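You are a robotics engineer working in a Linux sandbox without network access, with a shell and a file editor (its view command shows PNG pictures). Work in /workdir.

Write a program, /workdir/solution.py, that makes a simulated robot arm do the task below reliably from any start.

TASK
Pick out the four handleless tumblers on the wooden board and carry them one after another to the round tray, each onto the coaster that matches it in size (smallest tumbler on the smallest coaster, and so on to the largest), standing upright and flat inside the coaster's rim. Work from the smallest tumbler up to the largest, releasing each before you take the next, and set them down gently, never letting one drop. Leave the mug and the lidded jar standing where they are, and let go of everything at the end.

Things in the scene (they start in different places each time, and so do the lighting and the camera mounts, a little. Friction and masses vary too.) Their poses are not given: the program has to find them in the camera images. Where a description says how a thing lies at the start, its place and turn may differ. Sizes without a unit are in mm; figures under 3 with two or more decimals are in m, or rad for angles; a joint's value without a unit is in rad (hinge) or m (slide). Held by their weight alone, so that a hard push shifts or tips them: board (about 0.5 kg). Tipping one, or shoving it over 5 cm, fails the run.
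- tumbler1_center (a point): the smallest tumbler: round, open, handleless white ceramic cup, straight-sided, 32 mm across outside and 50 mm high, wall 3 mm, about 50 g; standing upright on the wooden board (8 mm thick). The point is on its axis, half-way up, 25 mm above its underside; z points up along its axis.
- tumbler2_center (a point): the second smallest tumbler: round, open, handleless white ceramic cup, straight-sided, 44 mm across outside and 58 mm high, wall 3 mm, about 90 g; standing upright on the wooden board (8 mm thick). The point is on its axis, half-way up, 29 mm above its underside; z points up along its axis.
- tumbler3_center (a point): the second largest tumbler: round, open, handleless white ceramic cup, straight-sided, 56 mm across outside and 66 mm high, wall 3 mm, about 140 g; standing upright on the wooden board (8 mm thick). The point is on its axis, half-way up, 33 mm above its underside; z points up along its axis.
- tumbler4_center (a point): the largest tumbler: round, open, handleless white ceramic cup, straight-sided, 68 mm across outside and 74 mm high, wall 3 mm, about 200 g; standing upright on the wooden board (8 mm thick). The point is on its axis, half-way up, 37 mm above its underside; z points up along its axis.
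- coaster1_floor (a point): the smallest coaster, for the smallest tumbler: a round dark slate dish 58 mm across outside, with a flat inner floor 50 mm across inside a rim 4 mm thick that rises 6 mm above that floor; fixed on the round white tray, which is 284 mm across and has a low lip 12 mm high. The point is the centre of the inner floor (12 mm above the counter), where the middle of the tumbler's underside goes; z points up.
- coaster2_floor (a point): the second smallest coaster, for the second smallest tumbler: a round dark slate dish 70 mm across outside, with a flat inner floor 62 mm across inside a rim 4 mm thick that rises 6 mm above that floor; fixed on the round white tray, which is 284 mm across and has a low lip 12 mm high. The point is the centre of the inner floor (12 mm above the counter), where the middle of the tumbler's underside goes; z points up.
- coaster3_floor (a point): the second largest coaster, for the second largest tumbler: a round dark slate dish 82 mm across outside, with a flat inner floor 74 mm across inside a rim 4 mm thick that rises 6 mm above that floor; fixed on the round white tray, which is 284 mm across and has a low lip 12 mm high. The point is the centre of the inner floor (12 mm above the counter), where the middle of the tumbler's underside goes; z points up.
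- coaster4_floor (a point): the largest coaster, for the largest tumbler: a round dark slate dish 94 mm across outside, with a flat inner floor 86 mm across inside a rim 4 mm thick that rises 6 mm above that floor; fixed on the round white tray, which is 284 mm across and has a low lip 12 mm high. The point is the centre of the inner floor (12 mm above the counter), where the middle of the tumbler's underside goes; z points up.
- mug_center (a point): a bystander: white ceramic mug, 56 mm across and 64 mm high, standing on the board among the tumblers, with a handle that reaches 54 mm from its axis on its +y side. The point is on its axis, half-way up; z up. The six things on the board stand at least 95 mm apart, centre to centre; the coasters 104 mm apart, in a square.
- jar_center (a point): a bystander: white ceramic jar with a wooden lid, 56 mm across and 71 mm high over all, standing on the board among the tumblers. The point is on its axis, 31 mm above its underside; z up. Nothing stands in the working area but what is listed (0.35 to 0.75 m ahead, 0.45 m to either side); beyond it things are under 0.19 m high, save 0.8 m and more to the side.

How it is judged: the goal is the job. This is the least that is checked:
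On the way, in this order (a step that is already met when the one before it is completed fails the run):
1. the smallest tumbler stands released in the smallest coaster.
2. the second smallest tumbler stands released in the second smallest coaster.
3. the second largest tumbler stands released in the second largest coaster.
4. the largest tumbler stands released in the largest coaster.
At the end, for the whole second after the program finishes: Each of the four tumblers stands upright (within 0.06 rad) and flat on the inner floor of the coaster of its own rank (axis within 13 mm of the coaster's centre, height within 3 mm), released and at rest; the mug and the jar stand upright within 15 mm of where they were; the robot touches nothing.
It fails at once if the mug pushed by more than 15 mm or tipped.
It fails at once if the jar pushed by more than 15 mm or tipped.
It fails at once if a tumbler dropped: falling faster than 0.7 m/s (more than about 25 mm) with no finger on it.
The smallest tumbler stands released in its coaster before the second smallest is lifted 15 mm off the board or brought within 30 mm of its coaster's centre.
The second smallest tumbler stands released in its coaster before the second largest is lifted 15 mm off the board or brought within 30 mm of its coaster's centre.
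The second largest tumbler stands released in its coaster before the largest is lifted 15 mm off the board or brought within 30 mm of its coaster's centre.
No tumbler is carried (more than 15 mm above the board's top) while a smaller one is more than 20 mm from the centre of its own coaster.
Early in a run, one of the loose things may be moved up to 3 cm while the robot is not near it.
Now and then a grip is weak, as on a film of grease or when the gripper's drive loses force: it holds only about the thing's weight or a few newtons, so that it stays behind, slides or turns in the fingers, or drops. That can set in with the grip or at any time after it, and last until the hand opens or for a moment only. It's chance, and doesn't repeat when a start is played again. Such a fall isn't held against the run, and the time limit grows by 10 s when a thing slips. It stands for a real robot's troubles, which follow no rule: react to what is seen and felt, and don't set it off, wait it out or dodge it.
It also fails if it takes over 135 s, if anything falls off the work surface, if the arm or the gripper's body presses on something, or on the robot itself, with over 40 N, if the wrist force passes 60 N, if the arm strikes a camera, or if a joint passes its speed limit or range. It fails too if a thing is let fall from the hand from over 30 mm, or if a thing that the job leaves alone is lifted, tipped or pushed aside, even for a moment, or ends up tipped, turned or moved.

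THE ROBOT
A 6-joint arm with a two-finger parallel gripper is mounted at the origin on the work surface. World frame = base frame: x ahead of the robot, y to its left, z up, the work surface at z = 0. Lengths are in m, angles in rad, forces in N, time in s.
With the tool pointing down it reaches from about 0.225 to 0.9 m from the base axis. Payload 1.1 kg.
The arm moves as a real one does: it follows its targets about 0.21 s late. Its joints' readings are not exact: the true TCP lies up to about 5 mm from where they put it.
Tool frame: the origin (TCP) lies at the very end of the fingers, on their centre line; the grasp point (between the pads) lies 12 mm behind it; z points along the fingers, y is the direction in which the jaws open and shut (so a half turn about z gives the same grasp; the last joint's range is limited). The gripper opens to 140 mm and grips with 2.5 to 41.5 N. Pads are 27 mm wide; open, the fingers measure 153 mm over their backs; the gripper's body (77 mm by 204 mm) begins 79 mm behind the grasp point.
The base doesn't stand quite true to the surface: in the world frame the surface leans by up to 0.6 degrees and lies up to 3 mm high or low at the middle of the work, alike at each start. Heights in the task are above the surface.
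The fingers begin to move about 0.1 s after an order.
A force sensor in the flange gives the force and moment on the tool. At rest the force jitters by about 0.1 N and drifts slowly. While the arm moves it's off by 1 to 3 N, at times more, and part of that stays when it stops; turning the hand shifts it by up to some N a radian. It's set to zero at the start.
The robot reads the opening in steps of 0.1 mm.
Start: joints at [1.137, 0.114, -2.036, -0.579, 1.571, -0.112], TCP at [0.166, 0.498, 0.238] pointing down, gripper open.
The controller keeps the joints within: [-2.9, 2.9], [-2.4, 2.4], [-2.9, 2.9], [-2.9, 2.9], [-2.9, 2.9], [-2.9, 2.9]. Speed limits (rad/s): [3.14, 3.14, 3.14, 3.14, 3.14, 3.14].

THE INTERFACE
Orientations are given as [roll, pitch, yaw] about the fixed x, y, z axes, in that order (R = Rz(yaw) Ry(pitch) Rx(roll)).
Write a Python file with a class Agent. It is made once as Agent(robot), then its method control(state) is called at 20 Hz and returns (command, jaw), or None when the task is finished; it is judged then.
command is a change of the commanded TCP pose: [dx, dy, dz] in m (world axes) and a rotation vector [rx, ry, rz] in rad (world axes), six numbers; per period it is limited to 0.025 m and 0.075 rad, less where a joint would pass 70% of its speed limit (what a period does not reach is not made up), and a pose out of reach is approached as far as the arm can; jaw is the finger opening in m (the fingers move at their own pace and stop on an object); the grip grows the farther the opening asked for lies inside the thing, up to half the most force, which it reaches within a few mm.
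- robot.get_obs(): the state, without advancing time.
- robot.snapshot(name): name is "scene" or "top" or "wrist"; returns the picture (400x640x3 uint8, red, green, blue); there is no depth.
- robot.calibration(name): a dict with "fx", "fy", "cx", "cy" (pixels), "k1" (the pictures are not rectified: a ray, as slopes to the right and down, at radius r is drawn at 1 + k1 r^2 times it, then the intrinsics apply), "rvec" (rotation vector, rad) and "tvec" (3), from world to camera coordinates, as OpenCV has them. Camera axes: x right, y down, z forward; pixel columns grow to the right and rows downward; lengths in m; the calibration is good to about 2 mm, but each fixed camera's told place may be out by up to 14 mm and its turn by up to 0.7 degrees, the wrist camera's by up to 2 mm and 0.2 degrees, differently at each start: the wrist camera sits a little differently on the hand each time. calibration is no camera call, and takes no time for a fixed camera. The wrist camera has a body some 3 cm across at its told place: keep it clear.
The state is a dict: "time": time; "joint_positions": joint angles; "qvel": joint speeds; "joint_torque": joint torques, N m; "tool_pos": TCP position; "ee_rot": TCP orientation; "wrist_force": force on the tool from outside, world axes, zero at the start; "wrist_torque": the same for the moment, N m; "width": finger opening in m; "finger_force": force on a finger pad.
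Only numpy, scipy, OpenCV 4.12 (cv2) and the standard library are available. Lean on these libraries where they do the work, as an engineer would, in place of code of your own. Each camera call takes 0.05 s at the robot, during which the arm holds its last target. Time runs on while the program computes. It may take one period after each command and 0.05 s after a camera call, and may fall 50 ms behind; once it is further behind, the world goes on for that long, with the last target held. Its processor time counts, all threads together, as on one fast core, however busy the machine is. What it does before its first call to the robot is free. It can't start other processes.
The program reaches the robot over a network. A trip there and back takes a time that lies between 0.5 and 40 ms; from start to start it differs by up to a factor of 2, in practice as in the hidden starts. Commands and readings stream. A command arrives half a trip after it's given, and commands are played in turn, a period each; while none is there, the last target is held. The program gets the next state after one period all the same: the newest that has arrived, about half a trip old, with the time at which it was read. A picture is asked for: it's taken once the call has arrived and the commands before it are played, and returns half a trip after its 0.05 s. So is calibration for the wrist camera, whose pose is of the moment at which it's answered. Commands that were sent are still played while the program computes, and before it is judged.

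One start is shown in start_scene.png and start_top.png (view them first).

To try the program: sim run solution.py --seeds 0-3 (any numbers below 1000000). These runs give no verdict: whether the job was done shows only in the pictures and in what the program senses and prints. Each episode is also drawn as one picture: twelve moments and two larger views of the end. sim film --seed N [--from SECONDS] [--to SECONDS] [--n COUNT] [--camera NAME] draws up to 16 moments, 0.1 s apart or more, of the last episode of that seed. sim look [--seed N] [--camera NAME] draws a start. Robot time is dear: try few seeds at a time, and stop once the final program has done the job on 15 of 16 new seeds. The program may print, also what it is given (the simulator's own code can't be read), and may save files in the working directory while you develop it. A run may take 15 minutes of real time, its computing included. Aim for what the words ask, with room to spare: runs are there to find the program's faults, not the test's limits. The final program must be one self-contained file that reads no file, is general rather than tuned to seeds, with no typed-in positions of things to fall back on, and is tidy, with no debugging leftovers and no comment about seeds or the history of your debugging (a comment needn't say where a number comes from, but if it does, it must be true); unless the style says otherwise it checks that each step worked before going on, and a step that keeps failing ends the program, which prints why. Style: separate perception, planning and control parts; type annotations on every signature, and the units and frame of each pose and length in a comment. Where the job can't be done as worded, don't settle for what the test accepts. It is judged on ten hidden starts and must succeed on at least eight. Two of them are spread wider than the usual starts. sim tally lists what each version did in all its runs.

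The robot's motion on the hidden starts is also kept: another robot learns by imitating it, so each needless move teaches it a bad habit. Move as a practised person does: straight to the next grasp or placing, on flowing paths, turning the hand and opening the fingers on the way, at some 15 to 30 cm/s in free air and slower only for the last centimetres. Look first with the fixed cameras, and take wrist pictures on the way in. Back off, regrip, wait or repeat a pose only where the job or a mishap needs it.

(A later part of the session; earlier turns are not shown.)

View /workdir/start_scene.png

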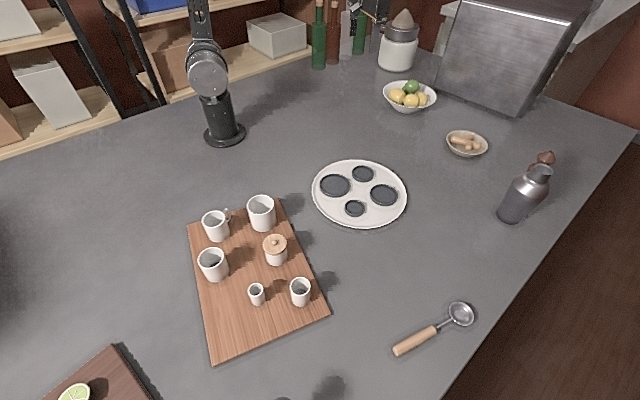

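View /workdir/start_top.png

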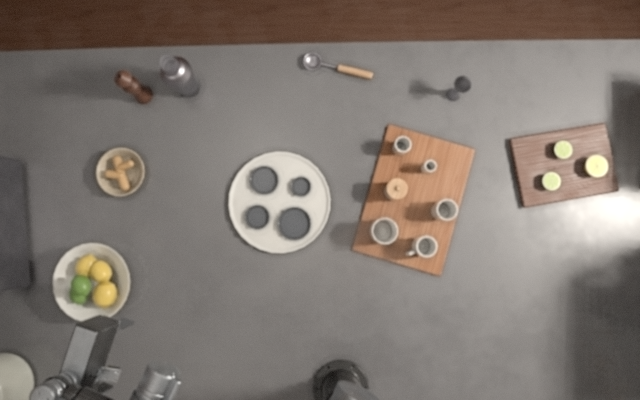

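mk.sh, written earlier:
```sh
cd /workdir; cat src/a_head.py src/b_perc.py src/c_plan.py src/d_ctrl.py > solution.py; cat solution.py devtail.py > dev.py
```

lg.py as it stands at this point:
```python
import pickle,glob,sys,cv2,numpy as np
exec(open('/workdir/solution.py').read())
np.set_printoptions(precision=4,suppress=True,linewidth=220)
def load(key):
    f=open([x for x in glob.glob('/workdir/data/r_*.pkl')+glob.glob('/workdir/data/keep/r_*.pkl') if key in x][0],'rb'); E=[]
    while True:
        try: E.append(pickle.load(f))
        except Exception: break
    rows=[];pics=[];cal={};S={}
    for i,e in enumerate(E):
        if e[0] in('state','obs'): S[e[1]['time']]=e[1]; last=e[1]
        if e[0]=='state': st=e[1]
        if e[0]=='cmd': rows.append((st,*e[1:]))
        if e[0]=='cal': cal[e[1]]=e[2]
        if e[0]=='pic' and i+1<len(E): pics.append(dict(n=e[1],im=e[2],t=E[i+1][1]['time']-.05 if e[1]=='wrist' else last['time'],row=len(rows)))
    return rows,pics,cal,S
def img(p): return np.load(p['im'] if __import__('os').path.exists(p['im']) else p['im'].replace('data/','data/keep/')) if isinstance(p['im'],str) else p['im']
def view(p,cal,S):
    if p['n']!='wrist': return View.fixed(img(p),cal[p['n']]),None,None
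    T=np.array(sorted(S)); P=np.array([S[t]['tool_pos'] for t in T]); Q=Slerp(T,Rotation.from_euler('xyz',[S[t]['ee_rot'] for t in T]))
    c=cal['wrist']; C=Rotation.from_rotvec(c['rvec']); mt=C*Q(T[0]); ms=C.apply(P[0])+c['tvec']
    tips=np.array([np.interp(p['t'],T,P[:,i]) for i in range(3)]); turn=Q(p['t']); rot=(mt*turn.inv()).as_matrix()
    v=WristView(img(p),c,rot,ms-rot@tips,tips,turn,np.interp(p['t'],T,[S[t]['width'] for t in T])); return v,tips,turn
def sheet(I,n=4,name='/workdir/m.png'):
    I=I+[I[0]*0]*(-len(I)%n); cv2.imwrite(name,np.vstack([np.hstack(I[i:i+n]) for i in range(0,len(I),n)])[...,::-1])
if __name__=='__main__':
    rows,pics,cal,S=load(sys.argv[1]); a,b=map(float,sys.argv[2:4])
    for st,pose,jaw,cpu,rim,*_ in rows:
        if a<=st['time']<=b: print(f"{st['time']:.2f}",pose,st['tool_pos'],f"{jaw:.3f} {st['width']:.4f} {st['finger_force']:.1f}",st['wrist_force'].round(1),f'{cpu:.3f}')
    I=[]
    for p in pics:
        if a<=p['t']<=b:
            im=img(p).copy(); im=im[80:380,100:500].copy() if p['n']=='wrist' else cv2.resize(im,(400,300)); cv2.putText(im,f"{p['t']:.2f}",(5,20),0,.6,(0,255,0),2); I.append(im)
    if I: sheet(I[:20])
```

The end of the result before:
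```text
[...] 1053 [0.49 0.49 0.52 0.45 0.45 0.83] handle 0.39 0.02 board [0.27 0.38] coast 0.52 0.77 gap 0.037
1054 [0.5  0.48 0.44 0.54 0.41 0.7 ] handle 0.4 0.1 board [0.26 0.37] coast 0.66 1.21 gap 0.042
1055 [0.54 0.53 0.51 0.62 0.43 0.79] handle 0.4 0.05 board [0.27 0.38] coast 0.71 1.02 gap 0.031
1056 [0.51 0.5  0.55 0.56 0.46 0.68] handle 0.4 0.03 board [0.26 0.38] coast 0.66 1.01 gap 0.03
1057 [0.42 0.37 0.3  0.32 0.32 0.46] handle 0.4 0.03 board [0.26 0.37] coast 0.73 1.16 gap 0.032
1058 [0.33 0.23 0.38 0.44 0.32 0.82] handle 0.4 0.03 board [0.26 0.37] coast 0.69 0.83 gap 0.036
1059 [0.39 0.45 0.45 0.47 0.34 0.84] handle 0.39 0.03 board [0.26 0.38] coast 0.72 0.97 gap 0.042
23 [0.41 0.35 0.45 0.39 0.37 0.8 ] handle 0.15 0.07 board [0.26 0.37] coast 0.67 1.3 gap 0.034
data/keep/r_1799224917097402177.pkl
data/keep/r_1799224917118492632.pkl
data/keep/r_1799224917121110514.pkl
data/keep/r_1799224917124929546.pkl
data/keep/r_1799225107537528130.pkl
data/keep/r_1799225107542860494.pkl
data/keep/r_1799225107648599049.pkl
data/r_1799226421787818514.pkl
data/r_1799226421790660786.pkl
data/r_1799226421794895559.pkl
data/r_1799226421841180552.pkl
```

```bash
cd /workdir && cat > t19.py <<'E'
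from lg import *
I=[]
for f in glob.glob('data/r_*.pkl')+glob.glob('data/keep/r_*.pkl'):
    try: rows,pics,cal,S=load(f[-14:])
    except Exception as e: continue
    out=[]
    for p in pics:
        if p['n']!='wrist' or p['row']>=len(rows) or rows[p['row']][4] is not None: continue
        try: v,tips,turn=view(p,cal,S)
        except Exception: continue
        th=Thing(*JAR_SIZE,rows[-1][5][5],lidded=True)
        if not v.shows(th.top) or span(tips,th.base)>.3: continue
        v.hide_hand()
        P,Sc=top_map(v,th,th.top,np.full(2,.036),.001); top,sc=best_place(P,Sc)
        Sc[span(P,top)<.012]=0
        out.append(f"{sc:.2f}/{Sc.max():.2f}({1e3*span(top,th.top):.0f})")
        if len(out)%6==1:
            im=img(p).copy(); cv2.polylines(im,[np.round(v.project(top+.028*spokes(30))).astype(np.int32)],True,(0,255,0),1); c=v.project(top)
            I.append(cv2.getRectSubPix(im,(160,160),tuple(c)))
    print(f[-14:],' '.join(out))
sheet(I,10)
E
python3 t19.py
```

View /workdir/m.png

```text
1841180552.pkl 
1790660786.pkl 0.17/0.12(46) 0.75/0.28(1) 0.92/0.44(1) 0.46/0.24(33) 0.53/0.48(32) 0.28/0.10(42) 0.20/0.18(44) 0.43/0.32(2) 0.83/0.54(1) 0.99/0.44(0) 0.99/0.48(0) 0.23/0.15(44) 0.22/0.11(44) 0.15/0.15(4) 0.48/0.44(25) 0.91/0.32(1)
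1787818514.pkl 0.49/0.41(40) 0.46/0.37(4) 0.66/0.42(4) 0.99/0.48(1) 0.98/0.48(1) 0.78/0.52(1) 0.46/0.16(42) 0.52/0.51(32) 0.41/0.37(33)
1794895559.pkl 0.94/0.40(5) 0.92/0.39(4) 0.88/0.48(4) 0.83/0.47(4) 0.75/0.47(4) 0.85/0.45(2) 0.88/0.39(4) 0.98/0.40(4) 0.61/0.46(4) 0.28/0.22(47) 0.54/0.32(2) 0.96/0.37(2) 0.98/0.32(1) 0.74/0.32(1) 0.21/0.18(38) 0.96/0.41(1) 0.91/0.48(4) 0.97/0.44(2) 0.98/0.42(3)
7542860494.pkl 0.99/0.44(11) 0.99/0.47(9) 0.99/0.53(7) 0.99/0.48(6) 0.97/0.54(6) 0.77/0.46(6) 0.60/0.49(6) 0.49/0.45(5) 0.96/0.36(11) 0.97/0.35(12) 0.97/0.34(13) 0.97/0.35(14) 0.95/0.35(13) 0.90/0.46(14) 0.86/0.43(11) 0.97/0.38(13) 0.97/0.32(13) 0.96/0.35(13) 0.91/0.37(12) 0.86/0.40(12) 0.97/0.36(10) 0.98/0.35(8) 0.98/0.38(6) 0.97/0.38(4) 0.98/0.37(3) 0.96/0.40(1)
7648599049.pkl 0.86/0.31(2) 0.98/0.35(1) 0.74/0.41(3) 0.98/0.37(1) 0.98/0.31(1) 0.98/0.27(1) 0.97/0.27(1) 0.58/0.30(6) 0.96/0.31(3) 0.72/0.26(4) 0.02/0.01(29) 0.68/0.32(4) 0.95/0.25(3) 0.95/0.30(3) 0.80/0.28(4) 0.95/0.28(3) 0.98/0.29(3) 0.98/0.43(3) 0.36/0.35(43) 0.97/0.43(2) 0.00/0.00(51) 0.93/0.42(6)
7121110514.pkl 0.98/0.43(4) 0.97/0.37(4) 0.97/0.33(3) 0.96/0.40(4) 0.96/0.44(4) 0.92/0.36(2) 0.91/0.45(3) 0.78/0.48(3) 0.68/0.44(2) 0.34/0.32(37) 0.92/0.35(2) 0.95/0.31(1) 0.96/0.42(1) 0.94/0.34(3) 0.69/0.27(2) 0.88/0.35(3) 0.94/0.35(0)
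7097402177.pkl 0.19/0.15(30) 0.60/0.32(2) 0.81/0.31(1) 0.97/0.39(3) 0.96/0.46(2) 0.97/0.45(2) 0.98/0.44(1)
7124929546.pkl 0.99/0.56(2) 0.99/0.44(2) 0.99/0.39(3) 0.99/0.36(3) 0.99/0.40(2) 0.98/0.38(2) 0.98/0.40(3) 0.95/0.44(3) 0.95/0.44(3) 0.89/0.48(4) 0.97/0.39(1) 0.97/0.41(3) 0.98/0.40(4) 0.97/0.35(3) 0.96/0.39(1) 0.96/0.41(1) 0.96/0.38(1)
7118492632.pkl 0.99/0.38(4) 0.99/0.42(3) 1.00/0.39(2) 1.00/0.39(2) 0.99/0.37(2) 0.99/0.38(2) 0.99/0.42(2) 0.09/0.04(42) 0.10/0.02(42) 0.09/0.02(43) 0.84/0.47(3)
7537528130.pkl 0.99/0.43(3) 0.99/0.44(4) 0.99/0.44(3) 0.99/0.41(4) 0.99/0.32(4) 0.99/0.32(4) 0.96/0.38(4) 0.97/0.46(2) 0.98/0.44(3) 0.96/0.42(4) 0.56/0.45(1) 0.98/0.42(1) 0.99/0.45(1) 0.99/0.42(1) 0.98/0.44(1)
```

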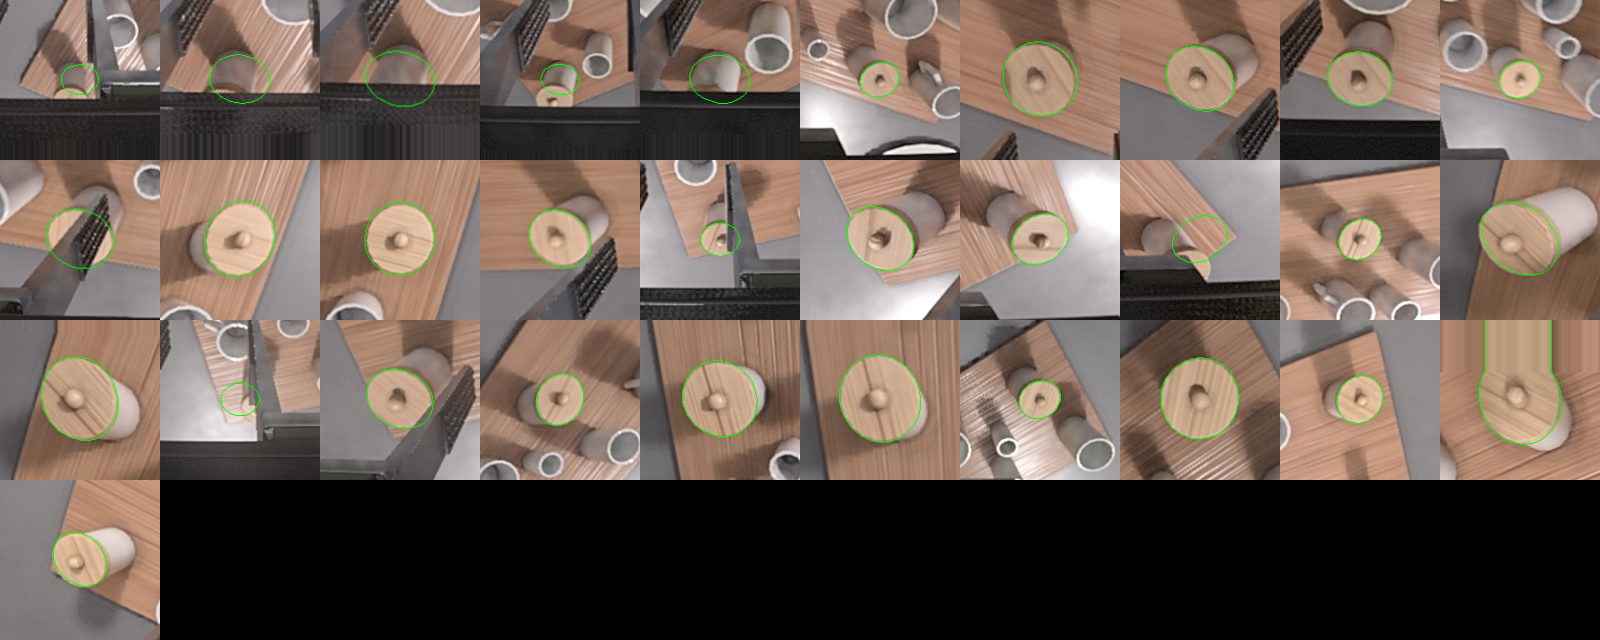

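```bash
cd /workdir && sed -i '/global DBG/d' src/b_perc.py && sh mk.sh && python3 - <<'E'
import ast,re,collections
s=open('solution.py').read(); t=ast.parse(s)
c=collections.Counter(re.findall(r'\w+',s))
names=set()
for n in ast.walk(t):
    if isinstance(n,(ast.FunctionDef,ast.ClassDef)): names.add(n.name)
    if isinstance(n,ast.Name): names.add(n.id)
    if isinstance(n,ast.Attribute) and isinstance(n.ctx,ast.Store): names.add(n.attr)
    if isinstance(n,ast.alias): names.add(n.name)
    if isinstance(n,ast.FunctionDef):
        if n.returns is None or any(a.annotation is None and a.arg not in('self','cls') for a in n.args.args): print('unannotated',n.name)
print([n for n in names if c[n]==1])
print([i+1 for i,l in enumerate(s.split('\n')) if len(l)>120])
E
rm -f data/r_*; sim run dev.py --seeds 23 2>&1 | tail -30; sim run devdrop.py --seeds 15 2>&1 | tail -60
```

```text
['__post_init__', 'annotations', 'super', 'Agent', 'classmethod', 'StopIteration', 'staticmethod']
[936]
seed 23: ran (34.39 s, 0.17 s of it while the program computed)
  peaks (forces smoothed over 0.04 s; joint_speed as a share of its limit): {'wrist_N': 9.28, 'joint_speed': 0.2}
  printed:
    log /workdir/data/r_1799227315229484093.pkl
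      7.41 s    creep felt=True err=-2.2 above lowest=9.1
      7.81 s    look True lean [0. 0.] off [ 2.3 -0.7 -0. ]
      7.81 s  tumbler 1 stands in its coaster
     14.93 s    creep felt=True err=1.4 above lowest=12.2
     15.33 s    look True lean [0. 0.] off [1.2 0.  0. ]
     15.33 s  tumbler 2 stands in its coaster
     18.99 s  tumbler 3: the grip lost its force
     19.10 s    slip 2.9 rim [ -0.0233  -0.2564 -40.0413] axis [-0. -0. -1.]
     20.20 s    slip -5.2 rim [ -0.4458  -0.2047 -45.2314] axis [-0. -0. -1.]
     20.20 s    creep felt=False err=-4.6 above lowest=13.4
     20.60 s    look True lean [0. 0.] off [-167.3  508.7   -8.6]
     24.77 s    creep felt=True err=-3.8 above lowest=10.0
     25.87 s    look True lean [0. 0.] off [1.4 0.9 0. ]
     25.87 s  tumbler 3 stands in its coaster
     31.89 s    creep felt=True err=-1.6 above lowest=17.7
     32.29 s    look True lean [0. 0.] off [ 1.1  0.5 -0. ]
     32.29 s  tumbler 4 stands in its coaster
seed 23 drawn, picture: /workdir/pics/film_39_23.png
1 run
seed 15: ran (65.5 s, 3.34 s of it while the program computed)
  peaks (forces smoothed over 0.04 s; joint_speed as a share of its limit): {'wrist_N': 16.96, 'joint_speed': 0.28}
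  printed:
    log /workdir/data/r_1799227356855918537.pkl
    INJECT 4.73 cup 1 [0.57   0.1832 0.0632]
      5.03 s    slip 30.9 rim [-1.1963 -2.0926  2.2094] axis [-0.  0. -1.]
      5.03 s  tumbler 1: it slides in the fingers
      5.14 s    slip -2.2 rim [-1.1963 -2.0926  0.    ] axis [-0.  0. -1.]
      5.24 s  tumbler 1: it fell out of the fingers
      5.49 s    look False lean [0. 0.] off [-16.6 262.9 -17.2]
      lying score 0.98
      lying score 0.97
      7.67 s    found [0.5925 0.0723 0.0121] [-0.2613  0.9652  0.    ]
     12.67 s    creep felt=False err=inf above lowest=0.9
     15.07 s    creep felt=True err=inf above lowest=8.2
     15.22 s    moved to [0.6103 0.0307 0.0121] [-0.2589  0.9659  0.    ]
      uneven 0.6
     19.68 s    creep felt=False err=inf above lowest=0.9
     23.98 s    creep felt=True err=inf above lowest=4.1
     26.27 s    look True lean [0. 0.] off [  9.3 235.8 -16.7]
     27.83 s  tumbler 1: the grip lost its force
     28.38 s    creep felt=True err=5.2 above lowest=15.4
     28.78 s    look True lean [0. 0.] off [ 13.9 235.9 -16.7]
     31.80 s    creep felt=True err=-2.2 above lowest=6.5
     32.20 s    look True lean [0. 0.] off [1.4 0.1 0. ]
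     32.20 s  tumbler 1 stands in its coaster
    INJECT 36.17 cup 2 [0.4386 0.021  0.0689]
     36.42 s  tumbler 2: the grip lost its force
     36.52 s    slip 38.2 rim [ 0.0177 -3.0349 -0.    ] axis [ 0.  0. -1.]
     36.62 s  tumbler 2: it fell out of the fingers
     36.88 s    look False lean [0. 0.] off [-39.  138.3   0. ]
      lying score 0.94
      lying score 0.95
     38.96 s    found [ 0.4143 -0.0108  0.0174] [-0.559   0.8292  0.    ]
     42.42 s    creep felt=False err=inf above lowest=0.9
     45.17 s    creep felt=True err=inf above lowest=7.9
     45.33 s    moved to [ 0.4108 -0.0094  0.0174] [-0.2588  0.9659  0.    ]
      uneven 0.183
     49.88 s    creep felt=False err=inf above lowest=0.9
     54.33 s    creep felt=True err=inf above lowest=2.9
     56.88 s    look False lean [0. 0.] off [-95.4 216.5 -14.3]
     56.88 s  tumbler 2: it does not stand after being turned up
     57.13 s    look False lean [0. 0.] off [-95.4 216.5 -14.3]
      lying score 0.6
      lying score 0.63
      lying score 0.61
    Stopped: a tumbler is nowhere to be seen, standing or lying
seed 15 drawn, picture: /workdir/pics/film_40_15.png
1 run
```

```bash
cd /workdir && python3 lg.py 6855918537 45 66 > log.txt; awk 'NR>80 && NR<250 && NR%3==0' log.txt; sim film --seed 15 --from 48 --to 58 --n 16
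```

View /workdir/m.png

View /workdir/pics/film_39_23.png

```text
49.08 [ 0.4129  0.0019  0.0154 -1.349  -0.7854] [0.4135 0.0022 0.0206] 0.064 0.0639 0.0 [-1.4 -4.8 -0.9] 0.000
49.23 [ 0.4129  0.0019  0.0131 -1.349  -0.7854] [0.4135 0.0023 0.018 ] 0.064 0.0639 0.0 [-0.5 -4.5 -1.1] 0.000
49.38 [ 0.4129  0.0019  0.0109 -1.349  -0.7854] [0.4134 0.0025 0.0155] 0.064 0.0639 0.0 [-1.1 -4.4 -1.6] 0.000
49.52 [ 0.4129  0.0019  0.01   -1.349  -0.7854] [0.4133 0.0026 0.0132] 0.064 0.0639 0.0 [-1.4 -4.5 -0.6] 0.000
49.67 [ 0.4129  0.0019  0.01   -1.349  -0.7854] [0.4132 0.0027 0.0114] 0.064 0.0639 0.0 [-1.3 -4.9 -1.1] 0.000
49.83 [ 0.4129  0.0019  0.01   -1.349  -0.7854] [0.4132 0.0026 0.0109] 0.064 0.0639 0.0 [-1.6 -4.8 -1.4] 0.000
49.98 [ 0.4129  0.0019  0.0094 -1.349  -0.7854] [0.4133 0.0026 0.0108] 0.032 0.0639 0.0 [-1.6 -4.6 -1.5] 0.000
50.12 [ 0.4129  0.0019  0.0097 -1.349  -0.7854] [0.4133 0.0027 0.0104] 0.032 0.0442 20.2 [-1.2 -4.9  0.8] 0.000
50.27 [ 0.4129  0.0019  0.0222 -1.349  -0.7854] [0.4133 0.0027 0.0104] 0.032 0.0442 20.1 [-1.9 -5.1  1.5] 0.001
50.42 [ 0.4129  0.0019  0.0444 -1.349  -0.7854] [0.412  0.0032 0.0151] 0.032 0.0442 20.2 [-1.3 -4.7 -3.8] 0.001
50.58 [ 0.4129  0.0018  0.0503 -1.349  -0.7717] [0.4121 0.0031 0.0319] 0.032 0.0442 20.2 [-0.9 -4.3 -2.7] 0.000
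50.73 [ 0.4131  0.0011  0.0503 -1.349  -0.7006] [0.4136 0.0023 0.0455] 0.032 0.0442 20.2 [-1.9 -4.8 -3.6] 0.000
50.88 [ 0.4134 -0.      0.0503 -1.349  -0.5829] [0.4138 0.0016 0.0494] 0.032 0.0442 20.2 [-0.6 -5.4 -2.4] 0.000
51.02 [ 0.4136 -0.0012  0.0503 -1.349  -0.4602] [0.4133 0.0011 0.0498] 0.032 0.0442 20.2 [-0.9 -4.7 -3.3] 0.000
51.17 [ 0.4139 -0.0024  0.0503 -1.349  -0.3374] [0.4133 0.0003 0.0498] 0.032 0.0442 20.2 [-1.2 -5.7 -2.4] 0.000
51.33 [ 0.4141 -0.0036  0.0503 -1.349  -0.2147] [ 0.4134 -0.0007  0.0497] 0.032 0.0442 20.2 [-1.2 -5.3 -2.2] 0.000
51.48 [ 0.4144 -0.0048  0.0503 -1.349  -0.092 ] [ 0.4136 -0.0019  0.0497] 0.032 0.0442 20.2 [-1.6 -4.5 -1.9] 0.000
51.62 [ 0.4147 -0.0059  0.0503 -1.349   0.0307] [ 0.4142 -0.0031  0.0502] 0.032 0.0442 20.2 [-1.8 -4.1 -1.8] 0.000
51.77 [ 0.4149 -0.0071  0.0503 -1.349   0.1535] [ 0.4146 -0.0044  0.0504] 0.032 0.0442 20.2 [-1.1 -4.8 -1.6] 0.000
51.92 [ 0.4152 -0.0083  0.0503 -1.349   0.2762] [ 0.4149 -0.0056  0.0504] 0.032 0.0442 20.2 [-0.9 -5.7 -0.7] 0.000
52.08 [ 0.4155 -0.0095  0.0503 -1.349   0.3989] [ 0.4152 -0.0068  0.0504] 0.032 0.0442 20.2 [-0.9 -5.4 -0.5] 0.000
52.23 [ 0.4157 -0.0107  0.0503 -1.349   0.5216] [ 0.4155 -0.0081  0.0503] 0.032 0.0442 20.2 [-2.  -4.3 -0.4] 0.000
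52.38 [ 0.416  -0.0118  0.0503 -1.349   0.6442] [ 0.4158 -0.0093  0.0503] 0.032 0.0442 20.2 [-0.9 -5.3  0.8] 0.000
52.52 [ 0.4162 -0.0128  0.0503 -1.349   0.7444] [ 0.4153 -0.0106  0.05  ] 0.032 0.0442 20.2 [-1.8 -4.3  1.2] 0.000
52.67 [ 0.4163 -0.0132  0.0503 -1.349   0.7835] [ 0.415  -0.0115  0.0497] 0.032 0.0442 20.2 [-1.9 -4.8  1.6] 0.000
52.83 [ 0.4163 -0.0132  0.0476 -1.349   0.7854] [ 0.4152 -0.0117  0.0497] 0.032 0.0442 20.2 [-1.1 -4.4  1.1] 0.001
52.98 [ 0.4163 -0.0132  0.0316 -1.349   0.7854] [ 0.4162 -0.012   0.0497] 0.032 0.0442 20.2 [-1.4 -4.2  2. ] 0.000
53.12 [ 0.4163 -0.0132  0.0259 -1.349   0.7854] [ 0.417  -0.0123  0.0412] 0.032 0.0442 20.2 [-1.4 -4.2  1.9] 0.000
53.27 [ 0.4163 -0.0132  0.0237 -1.349   0.7854] [ 0.4161 -0.0127  0.0305] 0.032 0.0442 20.2 [-1.2 -4.7  0.8] 0.000
53.42 [ 0.4163 -0.0132  0.0214 -1.349   0.7854] [ 0.4165 -0.0127  0.0264] 0.032 0.0442 20.2 [-1.4 -4.5  1.9] 0.001
53.58 [ 0.4163 -0.0132  0.0192 -1.349   0.7854] [ 0.4167 -0.0125  0.024 ] 0.032 0.0442 20.2 [-1.2 -4.4  1.3] 0.000
53.73 [ 0.4163 -0.0132  0.0169 -1.349   0.7854] [ 0.4168 -0.0125  0.0216] 0.032 0.0442 20.2 [-1.2 -4.3  1.8] 0.000
53.88 [ 0.4163 -0.0132  0.0147 -1.349   0.7854] [ 0.4167 -0.0125  0.0192] 0.032 0.0442 20.2 [-1.2 -4.6  1.4] 0.000
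54.02 [ 0.4163 -0.0132  0.0124 -1.349   0.7854] [ 0.4167 -0.0125  0.0169] 0.032 0.0442 20.2 [-1.4 -4.3  1.5] 0.001
54.17 [ 0.4163 -0.0132  0.0104 -1.349   0.7854] [ 0.4167 -0.0125  0.0146] 0.032 0.0442 20.2 [-1.4 -4.6  1.9] 0.000
54.33 [ 0.4163 -0.0132  0.0116 -1.349   0.7854] [ 0.4169 -0.0128  0.0131] 0.064 0.0442 20.1 [-3.  -3.3  7.8] 0.001
54.48 [ 0.4163 -0.0132  0.0119 -1.349   0.7854] [ 0.4171 -0.0124  0.0124] 0.064 0.0490 0.0 [-1.6 -4.5  3. ] 0.000
54.62 [ 0.4163 -0.0132  0.0225 -1.349   0.7854] [ 0.4167 -0.0124  0.0121] 0.064 0.0632 0.0 [-1.7 -4.3  3. ] 0.000
54.77 [ 0.4163 -0.0132  0.0525 -1.349   0.7854] [ 0.4168 -0.0124  0.0167] 0.064 0.0639 0.0 [-1.1 -5.1  1.5] 0.001
54.92 [ 0.4163 -0.0132  0.0825 -1.349   0.7854] [ 0.4169 -0.0123  0.0357] 0.064 0.0639 0.0 [-0.  -4.4  1.7] 0.000
55.08 [ 0.4163 -0.0132  0.0932 -1.349   0.781 ] [ 0.4182 -0.012   0.0647] 0.064 0.0639 0.0 [-1.9 -3.8  2.3] 0.000
55.23 [ 0.4163 -0.0127  0.0934 -1.349   0.7315] [ 0.4187 -0.0115  0.0858] 0.064 0.0639 0.0 [-1.  -4.6  2. ] 0.000
55.38 [ 0.4161 -0.0117  0.0934 -1.349   0.6238] [ 0.4176 -0.0109  0.092 ] 0.064 0.0639 0.0 [-1.1 -3.6  1.5] 0.001
55.52 [ 0.416  -0.0106  0.0934 -1.349   0.5011] [ 0.4165 -0.0107  0.0926] 0.064 0.0639 0.0 [-1.2 -4.3  1.7] 0.000
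55.67 [ 0.4159 -0.0095  0.0934 -1.349   0.3784] [ 0.416  -0.0102  0.0928] 0.064 0.0639 0.0 [-1.4 -4.4  1.7] 0.000
55.83 [ 0.4157 -0.0084  0.0934 -1.349   0.2556] [ 0.4149 -0.0094  0.0925] 0.064 0.0639 0.0 [-0.5 -4.2  1.3] 0.000
55.98 [ 0.4156 -0.0073  0.0934 -1.349   0.1332] [ 0.4147 -0.0082  0.0924] 0.064 0.0639 0.0 [-0.9 -5.   1.1] 0.000
56.12 [ 0.4155 -0.0064  0.0934 -1.349   0.0364] [ 0.4146 -0.007   0.0924] 0.064 0.0639 0.0 [-1.2 -5.2  1.5] 0.000
56.27 [ 0.4154 -0.006   0.0934 -1.349   0.0013] [ 0.4146 -0.0062  0.0928] 0.064 0.0639 0.0 [-0.2 -4.6  0.1] 0.000
56.42 [ 0.4154 -0.006   0.0934 -1.349   0.    ] [ 0.4148 -0.0058  0.0934] 0.064 0.0639 0.0 [-0.6 -5.1  0.6] 0.000
56.58 [ 0.4154 -0.006   0.0934 -1.349   0.    ] [ 0.4151 -0.0053  0.0936] 0.064 0.0639 0.0 [-1.3 -5.   0.3] 0.010
56.77 [ 0.4154 -0.006   0.0934 -1.349   0.    ] [ 0.4154 -0.005   0.0938] 0.064 0.0639 0.0 [-1.4 -4.8  0.7] 0.001
56.98 [ 0.4154 -0.006   0.0934 -1.349   0.    ] [ 0.4156 -0.0051  0.094 ] 0.064 0.0639 0.0 [-1.5 -5.2  0.3] 0.000
57.18 [ 0.4154 -0.006   0.0969 -1.349   0.    ] [ 0.4157 -0.0053  0.0941] 0.064 0.0639 0.0 [-1.4 -5.   0.3] 0.000
57.33 [ 0.4154 -0.006   0.1185 -1.349   0.    ] [ 0.4153 -0.0053  0.0953] 0.064 0.0639 0.0 [-0.8 -4.7 -0.1] 0.000
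57.48 [ 0.4154 -0.006   0.1435 -1.349   0.    ] [ 0.415  -0.0053  0.1067] 0.064 0.0639 0.0 [-1.3 -4.3 -0.6] 0.000
57.63 [ 0.4149 -0.0037  0.15   -1.349   0.    ] [ 0.4163 -0.0054  0.1292] 0.064 0.0639 0.0 [-0.5 -6.2 -0.3] 0.000
picture: /workdir/pics/part_2_15.png
```

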